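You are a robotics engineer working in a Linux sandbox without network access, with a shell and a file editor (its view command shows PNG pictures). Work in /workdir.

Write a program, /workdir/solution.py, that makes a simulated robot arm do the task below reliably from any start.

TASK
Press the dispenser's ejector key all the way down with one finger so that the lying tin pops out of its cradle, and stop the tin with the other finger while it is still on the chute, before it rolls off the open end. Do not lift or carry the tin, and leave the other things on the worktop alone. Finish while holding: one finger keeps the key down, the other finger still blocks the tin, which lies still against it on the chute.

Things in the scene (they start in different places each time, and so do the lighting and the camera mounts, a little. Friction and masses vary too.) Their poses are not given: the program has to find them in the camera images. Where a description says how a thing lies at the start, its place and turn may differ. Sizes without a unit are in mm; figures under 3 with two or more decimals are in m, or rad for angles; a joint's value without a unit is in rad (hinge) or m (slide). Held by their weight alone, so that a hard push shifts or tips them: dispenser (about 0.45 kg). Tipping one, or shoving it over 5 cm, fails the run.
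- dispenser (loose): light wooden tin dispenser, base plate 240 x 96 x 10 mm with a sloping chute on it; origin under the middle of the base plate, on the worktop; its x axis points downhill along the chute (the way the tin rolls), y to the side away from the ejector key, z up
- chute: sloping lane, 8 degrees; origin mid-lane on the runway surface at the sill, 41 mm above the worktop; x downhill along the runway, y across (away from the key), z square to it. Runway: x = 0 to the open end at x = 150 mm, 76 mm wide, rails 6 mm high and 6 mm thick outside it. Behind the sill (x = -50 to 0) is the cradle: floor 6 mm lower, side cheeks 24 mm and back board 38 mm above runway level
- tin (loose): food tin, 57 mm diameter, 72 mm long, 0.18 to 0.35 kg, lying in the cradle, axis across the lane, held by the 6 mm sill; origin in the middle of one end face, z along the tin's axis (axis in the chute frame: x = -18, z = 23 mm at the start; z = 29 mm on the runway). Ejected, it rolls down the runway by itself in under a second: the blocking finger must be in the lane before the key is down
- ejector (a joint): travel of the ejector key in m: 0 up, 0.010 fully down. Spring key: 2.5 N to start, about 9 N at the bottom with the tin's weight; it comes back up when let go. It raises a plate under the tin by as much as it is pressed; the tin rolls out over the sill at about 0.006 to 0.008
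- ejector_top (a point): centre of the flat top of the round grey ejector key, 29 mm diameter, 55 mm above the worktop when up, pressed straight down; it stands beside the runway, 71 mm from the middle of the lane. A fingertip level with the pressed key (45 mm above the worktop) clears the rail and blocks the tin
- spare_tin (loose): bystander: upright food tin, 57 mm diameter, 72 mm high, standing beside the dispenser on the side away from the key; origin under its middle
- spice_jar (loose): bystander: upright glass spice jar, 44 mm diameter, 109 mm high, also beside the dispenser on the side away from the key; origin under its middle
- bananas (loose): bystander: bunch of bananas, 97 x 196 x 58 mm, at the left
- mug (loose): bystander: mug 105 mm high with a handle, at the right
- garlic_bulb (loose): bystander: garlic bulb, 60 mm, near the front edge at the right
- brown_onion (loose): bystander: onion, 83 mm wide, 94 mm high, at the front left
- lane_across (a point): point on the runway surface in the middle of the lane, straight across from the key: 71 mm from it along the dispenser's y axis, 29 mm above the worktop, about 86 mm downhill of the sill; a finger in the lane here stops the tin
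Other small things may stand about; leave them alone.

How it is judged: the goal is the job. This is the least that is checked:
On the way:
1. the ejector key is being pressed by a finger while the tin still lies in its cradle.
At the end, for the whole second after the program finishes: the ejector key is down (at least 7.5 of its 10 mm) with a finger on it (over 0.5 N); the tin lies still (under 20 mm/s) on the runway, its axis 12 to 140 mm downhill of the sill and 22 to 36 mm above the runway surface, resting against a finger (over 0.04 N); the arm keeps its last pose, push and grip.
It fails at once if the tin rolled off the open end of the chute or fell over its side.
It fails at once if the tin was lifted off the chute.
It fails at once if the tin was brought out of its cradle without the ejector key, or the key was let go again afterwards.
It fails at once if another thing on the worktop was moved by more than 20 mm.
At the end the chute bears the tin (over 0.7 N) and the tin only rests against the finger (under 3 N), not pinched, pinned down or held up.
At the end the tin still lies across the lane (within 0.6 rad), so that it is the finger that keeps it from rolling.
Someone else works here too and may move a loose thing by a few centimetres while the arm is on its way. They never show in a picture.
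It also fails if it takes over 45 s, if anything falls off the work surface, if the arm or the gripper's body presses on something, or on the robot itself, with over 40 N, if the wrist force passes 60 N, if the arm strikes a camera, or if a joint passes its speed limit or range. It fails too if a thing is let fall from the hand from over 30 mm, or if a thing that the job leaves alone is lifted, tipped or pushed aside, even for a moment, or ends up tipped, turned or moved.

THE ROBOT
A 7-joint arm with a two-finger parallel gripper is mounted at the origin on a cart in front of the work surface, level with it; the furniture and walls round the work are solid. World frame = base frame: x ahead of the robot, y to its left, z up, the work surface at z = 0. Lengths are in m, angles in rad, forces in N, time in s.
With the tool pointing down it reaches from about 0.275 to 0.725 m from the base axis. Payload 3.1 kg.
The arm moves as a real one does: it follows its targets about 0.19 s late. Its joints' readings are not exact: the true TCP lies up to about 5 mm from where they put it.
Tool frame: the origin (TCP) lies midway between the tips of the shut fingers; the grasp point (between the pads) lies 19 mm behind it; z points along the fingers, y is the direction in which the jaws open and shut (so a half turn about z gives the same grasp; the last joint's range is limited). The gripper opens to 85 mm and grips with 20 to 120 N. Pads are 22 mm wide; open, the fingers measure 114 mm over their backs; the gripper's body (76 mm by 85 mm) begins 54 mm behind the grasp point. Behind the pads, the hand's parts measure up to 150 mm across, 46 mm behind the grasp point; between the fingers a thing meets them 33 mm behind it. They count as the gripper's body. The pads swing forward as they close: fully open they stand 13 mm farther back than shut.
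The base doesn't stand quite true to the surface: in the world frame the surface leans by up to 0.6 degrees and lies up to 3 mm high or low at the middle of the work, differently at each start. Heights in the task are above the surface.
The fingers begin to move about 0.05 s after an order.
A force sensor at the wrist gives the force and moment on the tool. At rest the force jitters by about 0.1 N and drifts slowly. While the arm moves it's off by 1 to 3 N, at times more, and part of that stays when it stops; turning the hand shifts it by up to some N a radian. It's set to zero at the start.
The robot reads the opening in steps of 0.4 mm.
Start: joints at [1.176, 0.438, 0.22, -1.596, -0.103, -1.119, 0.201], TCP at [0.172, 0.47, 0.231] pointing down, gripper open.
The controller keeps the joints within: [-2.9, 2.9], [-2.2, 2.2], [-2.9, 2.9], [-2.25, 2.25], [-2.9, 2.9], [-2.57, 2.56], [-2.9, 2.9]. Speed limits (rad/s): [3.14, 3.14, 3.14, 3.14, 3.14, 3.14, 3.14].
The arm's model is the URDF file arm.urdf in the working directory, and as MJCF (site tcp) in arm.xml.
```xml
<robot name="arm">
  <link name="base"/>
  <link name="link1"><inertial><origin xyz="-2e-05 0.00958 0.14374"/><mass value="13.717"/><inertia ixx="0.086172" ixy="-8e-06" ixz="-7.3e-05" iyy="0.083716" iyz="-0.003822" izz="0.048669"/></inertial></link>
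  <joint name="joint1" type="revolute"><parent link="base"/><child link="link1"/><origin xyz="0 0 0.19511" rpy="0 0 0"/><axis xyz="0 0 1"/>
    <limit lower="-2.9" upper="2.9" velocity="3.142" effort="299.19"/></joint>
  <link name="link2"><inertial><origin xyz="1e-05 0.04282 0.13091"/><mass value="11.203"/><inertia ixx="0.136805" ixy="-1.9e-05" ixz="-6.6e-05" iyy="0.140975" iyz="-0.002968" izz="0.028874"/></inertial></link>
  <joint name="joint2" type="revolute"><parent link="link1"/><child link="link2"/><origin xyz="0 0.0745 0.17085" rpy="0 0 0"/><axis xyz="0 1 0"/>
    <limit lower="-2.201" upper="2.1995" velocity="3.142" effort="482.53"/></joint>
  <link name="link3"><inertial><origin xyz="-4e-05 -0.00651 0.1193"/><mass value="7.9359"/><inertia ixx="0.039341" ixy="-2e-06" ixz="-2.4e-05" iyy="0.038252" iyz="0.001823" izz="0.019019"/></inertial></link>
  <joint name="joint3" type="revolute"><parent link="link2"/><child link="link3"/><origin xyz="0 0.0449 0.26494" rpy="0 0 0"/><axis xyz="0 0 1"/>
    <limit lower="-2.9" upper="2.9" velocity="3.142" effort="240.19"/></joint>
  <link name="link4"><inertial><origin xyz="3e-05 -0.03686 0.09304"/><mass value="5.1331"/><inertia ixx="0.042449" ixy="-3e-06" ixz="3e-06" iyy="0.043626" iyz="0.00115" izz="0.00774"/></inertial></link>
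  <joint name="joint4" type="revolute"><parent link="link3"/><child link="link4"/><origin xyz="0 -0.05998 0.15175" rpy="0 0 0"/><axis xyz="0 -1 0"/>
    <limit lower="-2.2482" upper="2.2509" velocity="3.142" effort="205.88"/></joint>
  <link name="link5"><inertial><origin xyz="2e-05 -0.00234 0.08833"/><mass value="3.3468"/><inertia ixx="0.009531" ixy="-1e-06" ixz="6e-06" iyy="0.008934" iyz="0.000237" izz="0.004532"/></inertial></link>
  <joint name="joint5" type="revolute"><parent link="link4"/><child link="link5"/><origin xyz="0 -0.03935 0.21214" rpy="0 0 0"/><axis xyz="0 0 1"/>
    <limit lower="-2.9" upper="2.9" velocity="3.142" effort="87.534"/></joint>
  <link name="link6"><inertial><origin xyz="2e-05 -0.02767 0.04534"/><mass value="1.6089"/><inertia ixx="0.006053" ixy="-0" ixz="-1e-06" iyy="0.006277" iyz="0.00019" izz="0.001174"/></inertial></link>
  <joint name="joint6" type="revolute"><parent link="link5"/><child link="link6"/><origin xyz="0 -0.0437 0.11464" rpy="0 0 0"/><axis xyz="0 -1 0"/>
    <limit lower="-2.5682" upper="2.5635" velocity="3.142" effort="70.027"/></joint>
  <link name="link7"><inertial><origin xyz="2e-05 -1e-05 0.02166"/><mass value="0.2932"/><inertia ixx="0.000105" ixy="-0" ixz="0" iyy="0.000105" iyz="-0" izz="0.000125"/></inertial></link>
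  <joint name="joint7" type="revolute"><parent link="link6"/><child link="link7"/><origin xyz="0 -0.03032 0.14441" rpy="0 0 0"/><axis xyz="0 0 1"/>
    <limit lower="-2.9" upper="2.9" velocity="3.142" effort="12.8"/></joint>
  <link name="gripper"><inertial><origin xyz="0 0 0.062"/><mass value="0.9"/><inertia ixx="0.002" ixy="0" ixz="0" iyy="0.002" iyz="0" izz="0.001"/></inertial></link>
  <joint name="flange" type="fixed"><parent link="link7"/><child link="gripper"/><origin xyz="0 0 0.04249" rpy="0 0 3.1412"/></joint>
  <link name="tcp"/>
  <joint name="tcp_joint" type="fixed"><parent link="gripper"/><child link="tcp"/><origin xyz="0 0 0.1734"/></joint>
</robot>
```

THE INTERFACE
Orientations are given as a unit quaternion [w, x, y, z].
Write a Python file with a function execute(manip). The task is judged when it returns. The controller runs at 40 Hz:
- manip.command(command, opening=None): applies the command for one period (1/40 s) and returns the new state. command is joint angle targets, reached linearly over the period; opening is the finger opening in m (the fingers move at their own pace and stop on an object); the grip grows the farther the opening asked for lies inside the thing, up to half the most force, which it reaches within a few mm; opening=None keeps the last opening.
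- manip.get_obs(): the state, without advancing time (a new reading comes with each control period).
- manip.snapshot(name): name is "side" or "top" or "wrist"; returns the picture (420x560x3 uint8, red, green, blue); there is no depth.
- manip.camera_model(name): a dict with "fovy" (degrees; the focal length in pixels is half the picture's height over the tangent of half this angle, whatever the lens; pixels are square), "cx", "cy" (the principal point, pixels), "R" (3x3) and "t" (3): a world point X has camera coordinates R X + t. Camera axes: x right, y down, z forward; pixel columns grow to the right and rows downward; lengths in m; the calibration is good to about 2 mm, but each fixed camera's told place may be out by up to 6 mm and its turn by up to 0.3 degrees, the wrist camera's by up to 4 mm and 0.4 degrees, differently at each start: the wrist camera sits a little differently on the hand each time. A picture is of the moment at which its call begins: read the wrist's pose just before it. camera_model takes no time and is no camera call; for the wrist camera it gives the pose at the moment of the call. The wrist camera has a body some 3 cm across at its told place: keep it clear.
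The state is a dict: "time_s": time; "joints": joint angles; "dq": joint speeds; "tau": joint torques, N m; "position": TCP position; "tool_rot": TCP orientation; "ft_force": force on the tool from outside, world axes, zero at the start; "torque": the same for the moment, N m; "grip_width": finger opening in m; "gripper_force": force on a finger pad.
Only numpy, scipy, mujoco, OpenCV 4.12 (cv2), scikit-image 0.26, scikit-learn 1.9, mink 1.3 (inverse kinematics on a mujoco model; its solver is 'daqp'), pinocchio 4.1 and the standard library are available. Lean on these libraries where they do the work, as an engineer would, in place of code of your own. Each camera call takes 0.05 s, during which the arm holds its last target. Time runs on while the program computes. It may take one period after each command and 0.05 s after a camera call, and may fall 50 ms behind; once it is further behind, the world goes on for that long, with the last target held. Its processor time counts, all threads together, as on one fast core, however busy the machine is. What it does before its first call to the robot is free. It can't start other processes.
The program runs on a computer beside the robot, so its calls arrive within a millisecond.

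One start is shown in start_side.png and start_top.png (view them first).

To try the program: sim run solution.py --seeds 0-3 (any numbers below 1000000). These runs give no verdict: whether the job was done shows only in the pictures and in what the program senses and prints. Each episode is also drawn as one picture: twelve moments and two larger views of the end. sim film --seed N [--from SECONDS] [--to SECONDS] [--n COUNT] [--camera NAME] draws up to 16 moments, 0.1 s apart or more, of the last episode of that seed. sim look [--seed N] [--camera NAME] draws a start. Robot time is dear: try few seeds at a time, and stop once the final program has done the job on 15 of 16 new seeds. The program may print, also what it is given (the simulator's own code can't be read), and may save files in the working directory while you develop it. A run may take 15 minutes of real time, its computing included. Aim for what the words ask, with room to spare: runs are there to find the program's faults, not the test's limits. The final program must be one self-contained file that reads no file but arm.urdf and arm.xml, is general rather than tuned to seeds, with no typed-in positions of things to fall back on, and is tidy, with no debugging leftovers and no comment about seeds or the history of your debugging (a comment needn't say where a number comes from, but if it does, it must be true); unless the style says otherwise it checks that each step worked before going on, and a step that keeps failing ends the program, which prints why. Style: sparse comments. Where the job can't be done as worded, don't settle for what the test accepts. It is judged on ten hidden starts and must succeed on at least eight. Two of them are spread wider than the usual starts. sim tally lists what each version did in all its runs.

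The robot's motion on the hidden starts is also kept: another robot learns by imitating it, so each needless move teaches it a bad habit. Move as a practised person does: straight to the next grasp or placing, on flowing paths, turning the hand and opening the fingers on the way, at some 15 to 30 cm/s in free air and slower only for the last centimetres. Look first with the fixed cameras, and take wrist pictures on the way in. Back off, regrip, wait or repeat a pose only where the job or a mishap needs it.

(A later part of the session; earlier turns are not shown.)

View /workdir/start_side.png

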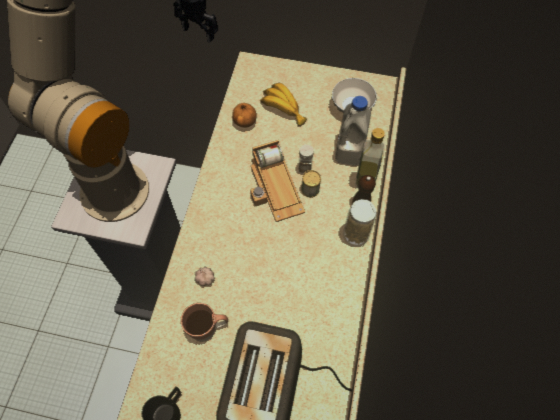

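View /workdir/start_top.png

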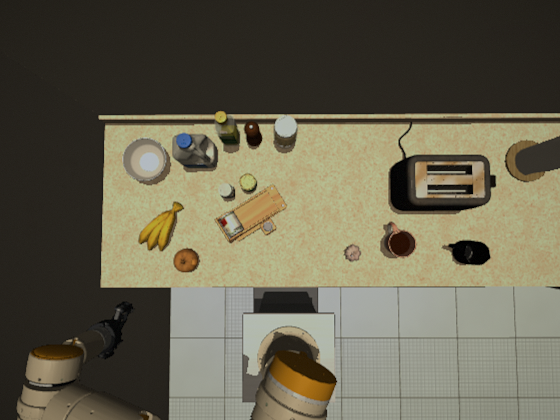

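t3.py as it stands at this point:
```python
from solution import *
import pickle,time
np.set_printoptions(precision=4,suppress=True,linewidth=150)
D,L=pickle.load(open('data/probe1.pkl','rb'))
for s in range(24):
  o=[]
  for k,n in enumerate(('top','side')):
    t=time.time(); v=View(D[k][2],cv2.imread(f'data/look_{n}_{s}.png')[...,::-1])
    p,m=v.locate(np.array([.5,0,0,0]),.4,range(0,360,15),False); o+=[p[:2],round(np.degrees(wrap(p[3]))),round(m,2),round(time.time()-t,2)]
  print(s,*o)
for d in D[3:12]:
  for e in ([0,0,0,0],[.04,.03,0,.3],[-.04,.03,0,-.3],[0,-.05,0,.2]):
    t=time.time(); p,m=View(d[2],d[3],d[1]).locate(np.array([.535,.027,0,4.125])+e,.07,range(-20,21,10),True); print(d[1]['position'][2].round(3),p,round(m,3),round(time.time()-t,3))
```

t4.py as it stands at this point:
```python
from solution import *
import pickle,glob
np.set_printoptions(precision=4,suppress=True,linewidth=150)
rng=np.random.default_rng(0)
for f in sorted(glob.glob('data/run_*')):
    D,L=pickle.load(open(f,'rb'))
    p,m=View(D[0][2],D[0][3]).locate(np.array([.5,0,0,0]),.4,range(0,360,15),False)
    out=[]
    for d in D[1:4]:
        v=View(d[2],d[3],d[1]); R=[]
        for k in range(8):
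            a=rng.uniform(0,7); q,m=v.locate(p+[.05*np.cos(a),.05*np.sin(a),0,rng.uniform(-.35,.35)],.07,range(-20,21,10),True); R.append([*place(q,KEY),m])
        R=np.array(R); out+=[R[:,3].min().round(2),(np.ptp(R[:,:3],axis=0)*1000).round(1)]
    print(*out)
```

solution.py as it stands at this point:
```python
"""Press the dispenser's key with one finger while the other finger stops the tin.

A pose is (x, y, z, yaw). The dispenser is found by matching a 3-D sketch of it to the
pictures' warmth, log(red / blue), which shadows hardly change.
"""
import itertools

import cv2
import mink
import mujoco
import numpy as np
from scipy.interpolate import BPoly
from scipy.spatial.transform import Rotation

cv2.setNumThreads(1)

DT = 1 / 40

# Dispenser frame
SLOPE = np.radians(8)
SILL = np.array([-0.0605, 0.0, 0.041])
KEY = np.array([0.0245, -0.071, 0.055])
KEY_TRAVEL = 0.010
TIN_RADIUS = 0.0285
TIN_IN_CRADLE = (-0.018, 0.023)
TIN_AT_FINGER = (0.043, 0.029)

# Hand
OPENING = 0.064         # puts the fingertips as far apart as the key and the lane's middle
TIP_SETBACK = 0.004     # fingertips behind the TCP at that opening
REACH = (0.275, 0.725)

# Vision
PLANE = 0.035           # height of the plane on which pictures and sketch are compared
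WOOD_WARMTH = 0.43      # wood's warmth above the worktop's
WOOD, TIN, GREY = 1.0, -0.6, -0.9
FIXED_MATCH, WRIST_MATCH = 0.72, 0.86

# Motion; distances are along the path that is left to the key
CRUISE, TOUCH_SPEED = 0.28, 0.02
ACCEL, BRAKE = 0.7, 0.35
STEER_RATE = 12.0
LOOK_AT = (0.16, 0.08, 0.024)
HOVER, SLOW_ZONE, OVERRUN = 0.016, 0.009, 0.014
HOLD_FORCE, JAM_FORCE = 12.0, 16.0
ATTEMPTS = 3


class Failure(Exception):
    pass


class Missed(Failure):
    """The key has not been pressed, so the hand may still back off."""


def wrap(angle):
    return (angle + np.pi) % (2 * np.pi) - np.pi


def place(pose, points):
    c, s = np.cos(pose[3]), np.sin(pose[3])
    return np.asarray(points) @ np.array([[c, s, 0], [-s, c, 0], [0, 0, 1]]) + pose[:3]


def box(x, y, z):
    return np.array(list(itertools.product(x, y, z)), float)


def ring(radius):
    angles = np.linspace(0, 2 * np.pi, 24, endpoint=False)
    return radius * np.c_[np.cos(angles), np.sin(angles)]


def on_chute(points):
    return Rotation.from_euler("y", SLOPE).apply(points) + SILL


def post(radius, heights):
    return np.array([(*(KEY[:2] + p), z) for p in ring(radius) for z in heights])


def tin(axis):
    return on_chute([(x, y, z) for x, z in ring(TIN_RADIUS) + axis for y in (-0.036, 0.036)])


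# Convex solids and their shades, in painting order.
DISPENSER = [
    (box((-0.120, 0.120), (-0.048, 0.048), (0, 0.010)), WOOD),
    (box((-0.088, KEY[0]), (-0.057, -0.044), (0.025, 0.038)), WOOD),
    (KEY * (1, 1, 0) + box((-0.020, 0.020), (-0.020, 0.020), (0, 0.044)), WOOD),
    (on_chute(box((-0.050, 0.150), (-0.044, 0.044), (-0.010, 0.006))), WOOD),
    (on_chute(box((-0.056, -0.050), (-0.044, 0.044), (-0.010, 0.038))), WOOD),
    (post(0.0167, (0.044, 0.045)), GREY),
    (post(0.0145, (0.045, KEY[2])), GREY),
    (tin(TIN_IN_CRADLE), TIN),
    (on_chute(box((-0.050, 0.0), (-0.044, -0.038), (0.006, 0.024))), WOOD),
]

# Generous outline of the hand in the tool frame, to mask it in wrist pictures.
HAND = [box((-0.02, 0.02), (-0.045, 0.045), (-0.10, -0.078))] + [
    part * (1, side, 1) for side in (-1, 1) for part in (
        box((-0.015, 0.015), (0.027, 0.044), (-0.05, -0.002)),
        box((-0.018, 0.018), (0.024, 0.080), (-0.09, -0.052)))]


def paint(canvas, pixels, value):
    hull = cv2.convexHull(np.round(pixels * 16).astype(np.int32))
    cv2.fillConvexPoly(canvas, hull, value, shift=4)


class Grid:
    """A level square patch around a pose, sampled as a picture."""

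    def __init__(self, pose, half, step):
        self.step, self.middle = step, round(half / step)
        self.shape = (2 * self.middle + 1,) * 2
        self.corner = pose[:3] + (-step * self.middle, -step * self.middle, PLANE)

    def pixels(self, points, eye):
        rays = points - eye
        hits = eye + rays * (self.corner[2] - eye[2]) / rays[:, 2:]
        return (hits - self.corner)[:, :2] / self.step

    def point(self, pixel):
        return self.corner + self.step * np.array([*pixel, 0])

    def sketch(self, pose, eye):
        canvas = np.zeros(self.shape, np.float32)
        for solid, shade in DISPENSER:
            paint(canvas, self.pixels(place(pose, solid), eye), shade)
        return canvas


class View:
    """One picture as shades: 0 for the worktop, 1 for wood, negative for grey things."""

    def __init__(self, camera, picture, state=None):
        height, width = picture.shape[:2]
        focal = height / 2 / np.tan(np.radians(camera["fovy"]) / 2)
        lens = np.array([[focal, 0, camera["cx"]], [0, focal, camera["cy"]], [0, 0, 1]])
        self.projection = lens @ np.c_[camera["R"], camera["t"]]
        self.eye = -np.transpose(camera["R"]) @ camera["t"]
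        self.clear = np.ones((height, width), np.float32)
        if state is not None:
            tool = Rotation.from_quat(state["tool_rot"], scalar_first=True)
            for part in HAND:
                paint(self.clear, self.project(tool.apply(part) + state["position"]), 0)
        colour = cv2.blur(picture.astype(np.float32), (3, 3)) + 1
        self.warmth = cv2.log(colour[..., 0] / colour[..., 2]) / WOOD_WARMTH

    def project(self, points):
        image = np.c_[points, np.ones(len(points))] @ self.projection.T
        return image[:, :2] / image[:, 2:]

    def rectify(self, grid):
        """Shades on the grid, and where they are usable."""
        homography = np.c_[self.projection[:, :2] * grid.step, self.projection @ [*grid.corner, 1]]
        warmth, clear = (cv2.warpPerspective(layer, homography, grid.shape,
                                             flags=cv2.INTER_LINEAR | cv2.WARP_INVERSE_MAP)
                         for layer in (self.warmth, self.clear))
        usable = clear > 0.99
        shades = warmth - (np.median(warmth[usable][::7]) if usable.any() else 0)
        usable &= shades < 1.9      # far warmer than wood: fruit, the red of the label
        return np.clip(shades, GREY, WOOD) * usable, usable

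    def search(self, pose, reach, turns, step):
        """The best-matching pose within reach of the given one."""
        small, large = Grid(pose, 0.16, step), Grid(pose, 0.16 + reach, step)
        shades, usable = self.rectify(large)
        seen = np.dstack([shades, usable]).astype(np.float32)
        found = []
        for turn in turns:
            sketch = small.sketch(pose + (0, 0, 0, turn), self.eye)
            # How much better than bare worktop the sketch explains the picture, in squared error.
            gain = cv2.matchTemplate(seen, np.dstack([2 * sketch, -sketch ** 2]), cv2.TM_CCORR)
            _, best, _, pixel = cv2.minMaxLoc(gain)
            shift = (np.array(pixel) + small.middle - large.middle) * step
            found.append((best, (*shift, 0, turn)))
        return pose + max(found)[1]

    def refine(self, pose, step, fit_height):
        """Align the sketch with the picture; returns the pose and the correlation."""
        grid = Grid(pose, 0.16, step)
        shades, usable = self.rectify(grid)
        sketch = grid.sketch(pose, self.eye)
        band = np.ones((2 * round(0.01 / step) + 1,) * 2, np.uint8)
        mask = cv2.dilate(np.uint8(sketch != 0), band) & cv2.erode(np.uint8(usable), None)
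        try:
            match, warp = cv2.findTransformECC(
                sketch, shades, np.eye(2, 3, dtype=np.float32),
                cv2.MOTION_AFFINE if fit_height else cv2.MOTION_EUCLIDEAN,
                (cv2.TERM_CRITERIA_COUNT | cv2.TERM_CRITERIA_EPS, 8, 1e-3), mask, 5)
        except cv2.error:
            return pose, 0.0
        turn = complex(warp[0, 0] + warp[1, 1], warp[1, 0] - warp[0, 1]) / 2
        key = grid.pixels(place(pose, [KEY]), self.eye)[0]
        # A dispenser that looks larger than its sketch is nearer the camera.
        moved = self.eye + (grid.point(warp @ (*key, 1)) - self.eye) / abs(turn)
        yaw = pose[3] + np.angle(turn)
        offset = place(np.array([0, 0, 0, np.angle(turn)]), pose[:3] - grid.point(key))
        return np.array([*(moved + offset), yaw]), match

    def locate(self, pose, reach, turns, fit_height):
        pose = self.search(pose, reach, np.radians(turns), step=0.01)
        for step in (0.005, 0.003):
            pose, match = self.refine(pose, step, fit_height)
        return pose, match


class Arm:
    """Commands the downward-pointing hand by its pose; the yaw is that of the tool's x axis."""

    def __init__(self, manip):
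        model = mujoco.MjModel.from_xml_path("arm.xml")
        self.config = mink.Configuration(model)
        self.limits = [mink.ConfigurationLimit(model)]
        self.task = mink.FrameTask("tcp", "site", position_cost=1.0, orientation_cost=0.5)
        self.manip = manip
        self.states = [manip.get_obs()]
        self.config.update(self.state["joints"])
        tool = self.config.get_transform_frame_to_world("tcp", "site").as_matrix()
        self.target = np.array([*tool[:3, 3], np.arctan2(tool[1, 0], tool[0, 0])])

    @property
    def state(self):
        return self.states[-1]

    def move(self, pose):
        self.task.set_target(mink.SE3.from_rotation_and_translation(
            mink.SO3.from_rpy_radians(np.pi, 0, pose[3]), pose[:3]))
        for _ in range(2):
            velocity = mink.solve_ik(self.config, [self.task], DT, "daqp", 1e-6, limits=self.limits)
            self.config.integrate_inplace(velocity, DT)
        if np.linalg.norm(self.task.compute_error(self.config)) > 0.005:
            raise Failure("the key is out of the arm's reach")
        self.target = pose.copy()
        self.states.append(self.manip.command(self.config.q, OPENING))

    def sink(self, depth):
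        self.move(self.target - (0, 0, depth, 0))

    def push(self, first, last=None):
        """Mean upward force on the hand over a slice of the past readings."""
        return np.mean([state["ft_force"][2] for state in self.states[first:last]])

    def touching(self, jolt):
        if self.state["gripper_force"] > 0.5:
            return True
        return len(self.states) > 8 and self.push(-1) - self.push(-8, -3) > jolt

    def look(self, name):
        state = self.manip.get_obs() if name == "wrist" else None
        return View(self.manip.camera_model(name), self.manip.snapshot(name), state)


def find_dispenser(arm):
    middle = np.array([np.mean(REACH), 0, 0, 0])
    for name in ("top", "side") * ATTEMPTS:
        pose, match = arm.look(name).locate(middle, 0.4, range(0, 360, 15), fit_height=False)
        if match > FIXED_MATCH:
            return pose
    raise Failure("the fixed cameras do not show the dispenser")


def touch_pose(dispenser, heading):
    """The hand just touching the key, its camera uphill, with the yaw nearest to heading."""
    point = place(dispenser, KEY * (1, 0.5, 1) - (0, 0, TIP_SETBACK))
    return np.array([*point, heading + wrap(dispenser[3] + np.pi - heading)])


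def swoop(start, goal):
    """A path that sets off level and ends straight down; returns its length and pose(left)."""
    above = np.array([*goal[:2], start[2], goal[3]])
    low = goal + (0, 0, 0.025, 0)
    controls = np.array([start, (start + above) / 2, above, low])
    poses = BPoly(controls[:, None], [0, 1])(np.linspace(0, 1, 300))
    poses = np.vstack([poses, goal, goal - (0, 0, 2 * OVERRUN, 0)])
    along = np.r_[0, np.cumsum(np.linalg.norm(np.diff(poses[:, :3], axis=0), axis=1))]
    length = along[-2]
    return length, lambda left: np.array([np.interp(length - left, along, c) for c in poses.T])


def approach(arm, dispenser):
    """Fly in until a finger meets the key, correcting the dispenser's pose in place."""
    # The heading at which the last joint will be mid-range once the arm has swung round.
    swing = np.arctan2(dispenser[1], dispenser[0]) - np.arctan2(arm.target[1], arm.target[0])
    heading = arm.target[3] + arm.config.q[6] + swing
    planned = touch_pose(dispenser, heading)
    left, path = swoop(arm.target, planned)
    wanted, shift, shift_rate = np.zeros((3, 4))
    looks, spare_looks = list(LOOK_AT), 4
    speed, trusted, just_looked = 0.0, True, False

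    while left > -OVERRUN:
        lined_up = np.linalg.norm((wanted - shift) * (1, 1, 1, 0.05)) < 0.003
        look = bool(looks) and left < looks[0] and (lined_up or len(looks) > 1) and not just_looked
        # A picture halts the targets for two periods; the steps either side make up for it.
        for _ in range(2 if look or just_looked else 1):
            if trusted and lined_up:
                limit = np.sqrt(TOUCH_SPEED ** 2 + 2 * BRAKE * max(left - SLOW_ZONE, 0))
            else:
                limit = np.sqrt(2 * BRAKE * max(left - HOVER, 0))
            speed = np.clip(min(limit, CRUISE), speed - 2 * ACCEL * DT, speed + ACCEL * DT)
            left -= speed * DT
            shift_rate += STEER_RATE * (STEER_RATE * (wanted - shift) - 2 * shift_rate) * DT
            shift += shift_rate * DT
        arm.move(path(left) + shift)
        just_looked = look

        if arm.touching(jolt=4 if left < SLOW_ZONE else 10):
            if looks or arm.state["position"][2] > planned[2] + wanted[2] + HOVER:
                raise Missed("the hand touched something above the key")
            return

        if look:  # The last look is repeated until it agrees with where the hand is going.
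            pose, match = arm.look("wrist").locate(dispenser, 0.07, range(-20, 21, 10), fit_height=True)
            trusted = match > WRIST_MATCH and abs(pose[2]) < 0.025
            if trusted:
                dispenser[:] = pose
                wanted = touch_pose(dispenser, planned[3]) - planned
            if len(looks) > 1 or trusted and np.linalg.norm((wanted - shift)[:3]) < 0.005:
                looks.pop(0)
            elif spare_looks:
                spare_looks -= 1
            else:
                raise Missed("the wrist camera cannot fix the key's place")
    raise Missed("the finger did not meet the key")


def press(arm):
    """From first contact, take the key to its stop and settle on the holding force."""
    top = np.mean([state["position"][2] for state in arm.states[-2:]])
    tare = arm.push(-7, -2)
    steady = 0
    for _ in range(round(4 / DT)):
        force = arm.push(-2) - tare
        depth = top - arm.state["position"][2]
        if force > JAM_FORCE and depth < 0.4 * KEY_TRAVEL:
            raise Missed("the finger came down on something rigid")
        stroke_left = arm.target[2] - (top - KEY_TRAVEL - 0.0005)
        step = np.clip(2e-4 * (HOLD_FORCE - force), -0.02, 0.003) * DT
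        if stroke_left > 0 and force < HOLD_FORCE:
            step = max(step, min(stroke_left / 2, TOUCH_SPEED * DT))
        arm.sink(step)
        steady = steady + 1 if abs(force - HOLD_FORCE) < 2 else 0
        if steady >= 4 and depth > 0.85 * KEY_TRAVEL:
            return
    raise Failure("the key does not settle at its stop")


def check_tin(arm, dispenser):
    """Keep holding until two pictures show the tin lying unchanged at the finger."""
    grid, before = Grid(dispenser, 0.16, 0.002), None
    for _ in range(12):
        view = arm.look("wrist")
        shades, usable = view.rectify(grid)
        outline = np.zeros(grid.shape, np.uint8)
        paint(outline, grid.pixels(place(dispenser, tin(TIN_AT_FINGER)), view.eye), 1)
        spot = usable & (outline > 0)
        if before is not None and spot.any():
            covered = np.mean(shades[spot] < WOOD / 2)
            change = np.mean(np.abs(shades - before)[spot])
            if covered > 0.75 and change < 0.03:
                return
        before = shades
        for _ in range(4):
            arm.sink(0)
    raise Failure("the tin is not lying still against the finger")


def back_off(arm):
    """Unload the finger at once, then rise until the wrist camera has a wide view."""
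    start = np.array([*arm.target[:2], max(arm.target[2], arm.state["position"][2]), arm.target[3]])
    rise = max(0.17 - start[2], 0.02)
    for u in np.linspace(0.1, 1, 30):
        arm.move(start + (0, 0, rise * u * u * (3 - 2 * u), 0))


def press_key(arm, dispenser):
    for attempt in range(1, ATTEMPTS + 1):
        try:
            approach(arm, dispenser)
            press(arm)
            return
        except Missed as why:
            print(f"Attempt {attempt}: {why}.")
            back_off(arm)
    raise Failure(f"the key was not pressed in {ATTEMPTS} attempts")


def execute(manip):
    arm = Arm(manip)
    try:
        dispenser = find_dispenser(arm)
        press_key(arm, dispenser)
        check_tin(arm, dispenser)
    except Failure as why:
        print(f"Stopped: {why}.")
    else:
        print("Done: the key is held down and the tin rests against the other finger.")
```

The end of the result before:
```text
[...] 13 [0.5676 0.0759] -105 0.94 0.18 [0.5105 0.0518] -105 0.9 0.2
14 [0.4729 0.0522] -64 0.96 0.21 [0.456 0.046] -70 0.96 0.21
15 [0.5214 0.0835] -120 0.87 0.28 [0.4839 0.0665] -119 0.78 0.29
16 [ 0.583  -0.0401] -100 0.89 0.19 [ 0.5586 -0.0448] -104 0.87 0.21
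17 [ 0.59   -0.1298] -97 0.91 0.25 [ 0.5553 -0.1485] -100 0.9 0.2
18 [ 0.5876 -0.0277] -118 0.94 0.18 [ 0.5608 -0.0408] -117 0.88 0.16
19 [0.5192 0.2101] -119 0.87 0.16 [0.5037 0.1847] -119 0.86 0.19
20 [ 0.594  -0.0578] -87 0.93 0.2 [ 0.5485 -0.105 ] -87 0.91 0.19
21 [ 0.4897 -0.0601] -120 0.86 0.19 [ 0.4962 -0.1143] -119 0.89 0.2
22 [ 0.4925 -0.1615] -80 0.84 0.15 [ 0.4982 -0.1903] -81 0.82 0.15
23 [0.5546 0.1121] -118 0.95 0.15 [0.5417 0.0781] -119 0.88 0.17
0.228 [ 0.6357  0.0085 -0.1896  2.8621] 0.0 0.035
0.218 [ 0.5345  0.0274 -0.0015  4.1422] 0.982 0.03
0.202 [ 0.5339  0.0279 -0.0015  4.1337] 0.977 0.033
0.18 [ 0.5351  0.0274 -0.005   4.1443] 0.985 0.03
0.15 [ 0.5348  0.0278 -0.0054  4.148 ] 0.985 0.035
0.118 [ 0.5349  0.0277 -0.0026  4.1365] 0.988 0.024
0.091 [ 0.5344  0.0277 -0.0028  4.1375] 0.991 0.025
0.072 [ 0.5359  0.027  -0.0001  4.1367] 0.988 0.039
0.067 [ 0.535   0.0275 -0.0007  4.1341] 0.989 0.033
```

```bash
cd /workdir; python - <<'E'
s=open('solution.py').read()
a=s.index("    def locate(");b=s.index("class Arm")
s=s[:a]+'''    def locate(self, pose, reach, turns, fit_height):
        pose = self.search(pose, reach, np.radians(turns), max(0.006, reach / 50))
        pose, _ = self.refine(pose, 0.004, fit_height=False)
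        return self.refine(pose, 0.002, fit_height)

    def track(self, pose):
        """Refine a known pose; the slower search is for a dispenser that has been moved."""
        near, match = self.refine(pose, 0.004, fit_height=False)
        if match > WRIST_MATCH and np.linalg.norm((near - pose)[:3]) < 0.02:
            near, match = self.refine(near, 0.002, fit_height=True)
            if match > SURE_MATCH:
                return near, match
        return self.locate(pose, 0.07, range(-24, 25, 8), fit_height=True)


'''+s[b:]
s=s.replace("FIXED_MATCH, WRIST_MATCH = 0.72, 0.86","FIXED_MATCH, WRIST_MATCH, SURE_MATCH = 0.72, 0.86, 0.91")
s=s.replace("EPS, 8, 1e-3","EPS, 12, 1e-3")
s=s.replace(".locate(dispenser, 0.07, range(-20, 21, 10), fit_height=True)",".track(dispenser)")
open('solution.py','w').write(s)
E
cat > t4.py <<'E'
from solution import *
import pickle,glob,time
np.set_printoptions(precision=4,suppress=True,linewidth=150)
rng=np.random.default_rng(0)
for f in sorted(glob.glob('data/run_*')):
    D,L=pickle.load(open(f,'rb'))
    p0,m=View(D[0][2],D[0][3]).locate(np.array([.5,0,0,0]),.4,range(0,360,15),False)
    out=[];p=p0
    for d in D[1:4]:
        t=time.process_time(); v=View(d[2],d[3],d[1]); p,m=v.track(p); t=time.process_time()-t; R=[]
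        for k in range(25):
            a=rng.uniform(0,7); r=rng.uniform(0,.055); q,mm=v.track(p+[r*np.cos(a),r*np.sin(a),0,rng.uniform(-.35,.35)]); R.append([*(place(q,KEY)-place(p,KEY)),mm])
        R=np.array(R); out+=['|',round(t*1000),round(m,2),R[:,3].min().round(2),(np.abs(R[:,:3]).max(0)*1000).round(1)]
    print(*out)
E
python t4.py; python t3.py | head -24 | awk '{printf "%s | ", $0; if (NR%2==0) print ""}'
```

```text
| 43 0.91 0.92 [0.4 0.6 0.8] | 36 0.95 0.95 [0.1 0.3 0.5] | 23 0.97 0.97 [0.3 0.4 1.3]
| 24 0.97 0.97 [0.2 0.7 1. ] | 25 0.99 0.98 [0.2 0.6 1.5] | 32 0.98 0.98 [0.7 0.3 1.4]
| 24 0.95 0.95 [0.2 0.7 1.1] | 37 0.94 0.94 [0.2 0.2 0.5] | 23 0.95 0.95 [0.3 0.5 1.1]
| 36 0.92 0.92 [0.3 0.3 0.9] | 20 0.93 0.93 [0.2 0.5 0.7] | 45 0.95 0.95 [0.3 0.2 1.6]
| 25 0.97 0.97 [0.8 0.7 1.5] | 39 0.98 0.98 [0.2 0.3 0.5] | 32 0.98 0.98 [0.4 0.4 0.6]
| 52 0.96 0.96 [0.5 0.8 1.1] | 28 0.97 0.97 [0.3 0.3 0.5] | 22 0.97 0.97 [0.3 0.3 0.5]
| 29 0.96 0.96 [0.5 0.6 1.4] | 21 0.97 0.97 [0.2 0.1 0.6] | 27 0.98 0.97 [0.4 0.3 0.3]
| 36 0.93 0.93 [0.3 0.9 1.3] | 29 0.97 0.97 [0.2 0.3 0.5] | 24 0.99 0.98 [0.4 0.4 0.9]
| 30 0.95 0.94 [0.9 3.2 4.7] | 36 0.96 0.96 [0.1 0.5 1. ] | 24 0.97 0.97 [0.3 0.4 1.1]
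0 [0.5406 0.0336] -124 0.96 0.32 [0.5309 0.0395] -122 0.89 0.36 | 1 [0.582  0.0851] -57 0.96 0.21 [0.5512 0.074 ] -62 0.94 0.27 | 
2 [0.5542 0.048 ] -116 0.94 0.24 [0.5118 0.0115] -116 0.85 0.28 | 3 [0.5613 0.0165] -83 0.95 0.24 [ 0.5217 -0.0048] -85 0.93 0.25 | 
4 [0.487  0.0714] -117 0.91 0.23 [0.4752 0.0524] -119 0.82 0.3 | 5 [0.5648 0.0967] -104 0.84 0.26 [0.549  0.0586] -105 0.81 0.43 | 
6 [ 0.5363 -0.1368] -99 0.84 0.31 [ 0.5057 -0.1727] -98 0.86 0.29 | 7 [0.5351 0.0204] -108 0.94 0.23 [ 0.4978 -0.0181] -110 0.86 0.24 | 
8 [0.5093 0.1985] -68 0.87 0.23 [0.4754 0.1795] -71 0.84 0.23 | 9 [ 0.509  -0.0843] -72 0.9 0.26 [ 0.4657 -0.0935] -73 0.87 0.26 | 
10 [ 0.5021 -0.0999] -113 0.86 0.26 [ 0.4628 -0.1474] -117 0.86 0.22 | 11 [0.4837 0.1075] -123 0.96 0.26 [0.4852 0.0662] -122 0.84 0.27 | 
12 [0.5477 0.1171] -113 0.91 0.28 [0.5095 0.0813] -111 0.85 0.28 | 13 [0.5677 0.0759] -105 0.93 0.29 [0.5105 0.0513] -105 0.9 0.24 | 
14 [0.4731 0.0522] -64 0.96 0.25 [0.4565 0.0457] -70 0.95 0.22 | 15 [0.5211 0.0831] -120 0.86 0.23 [0.484  0.0648] -120 0.79 0.22 | 
16 [ 0.583  -0.0401] -100 0.89 0.25 [ 0.559  -0.0455] -104 0.88 0.25 | 17 [ 0.59   -0.1301] -97 0.9 0.23 [ 0.5555 -0.1494] -100 0.91 0.24 | 
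18 [ 0.5878 -0.0279] -118 0.94 0.23 [ 0.5604 -0.0415] -117 0.87 0.22 | 19 [0.5191 0.2098] -119 0.88 0.23 [0.5041 0.1834] -120 0.86 0.23 | 
20 [ 0.5944 -0.058 ] -87 0.93 0.25 [ 0.5486 -0.1056] -87 0.91 0.24 | 21 [ 0.4897 -0.06  ] -120 0.86 0.22 [ 0.4963 -0.1154] -119 0.89 0.24 | 
22 [ 0.4925 -0.1618] -80 0.85 0.22 [ 0.4986 -0.1908] -81 0.83 0.2 | 23 [0.5546 0.1115] -118 0.95 0.19 [0.5416 0.0774] -120 0.88 0.23 |
```

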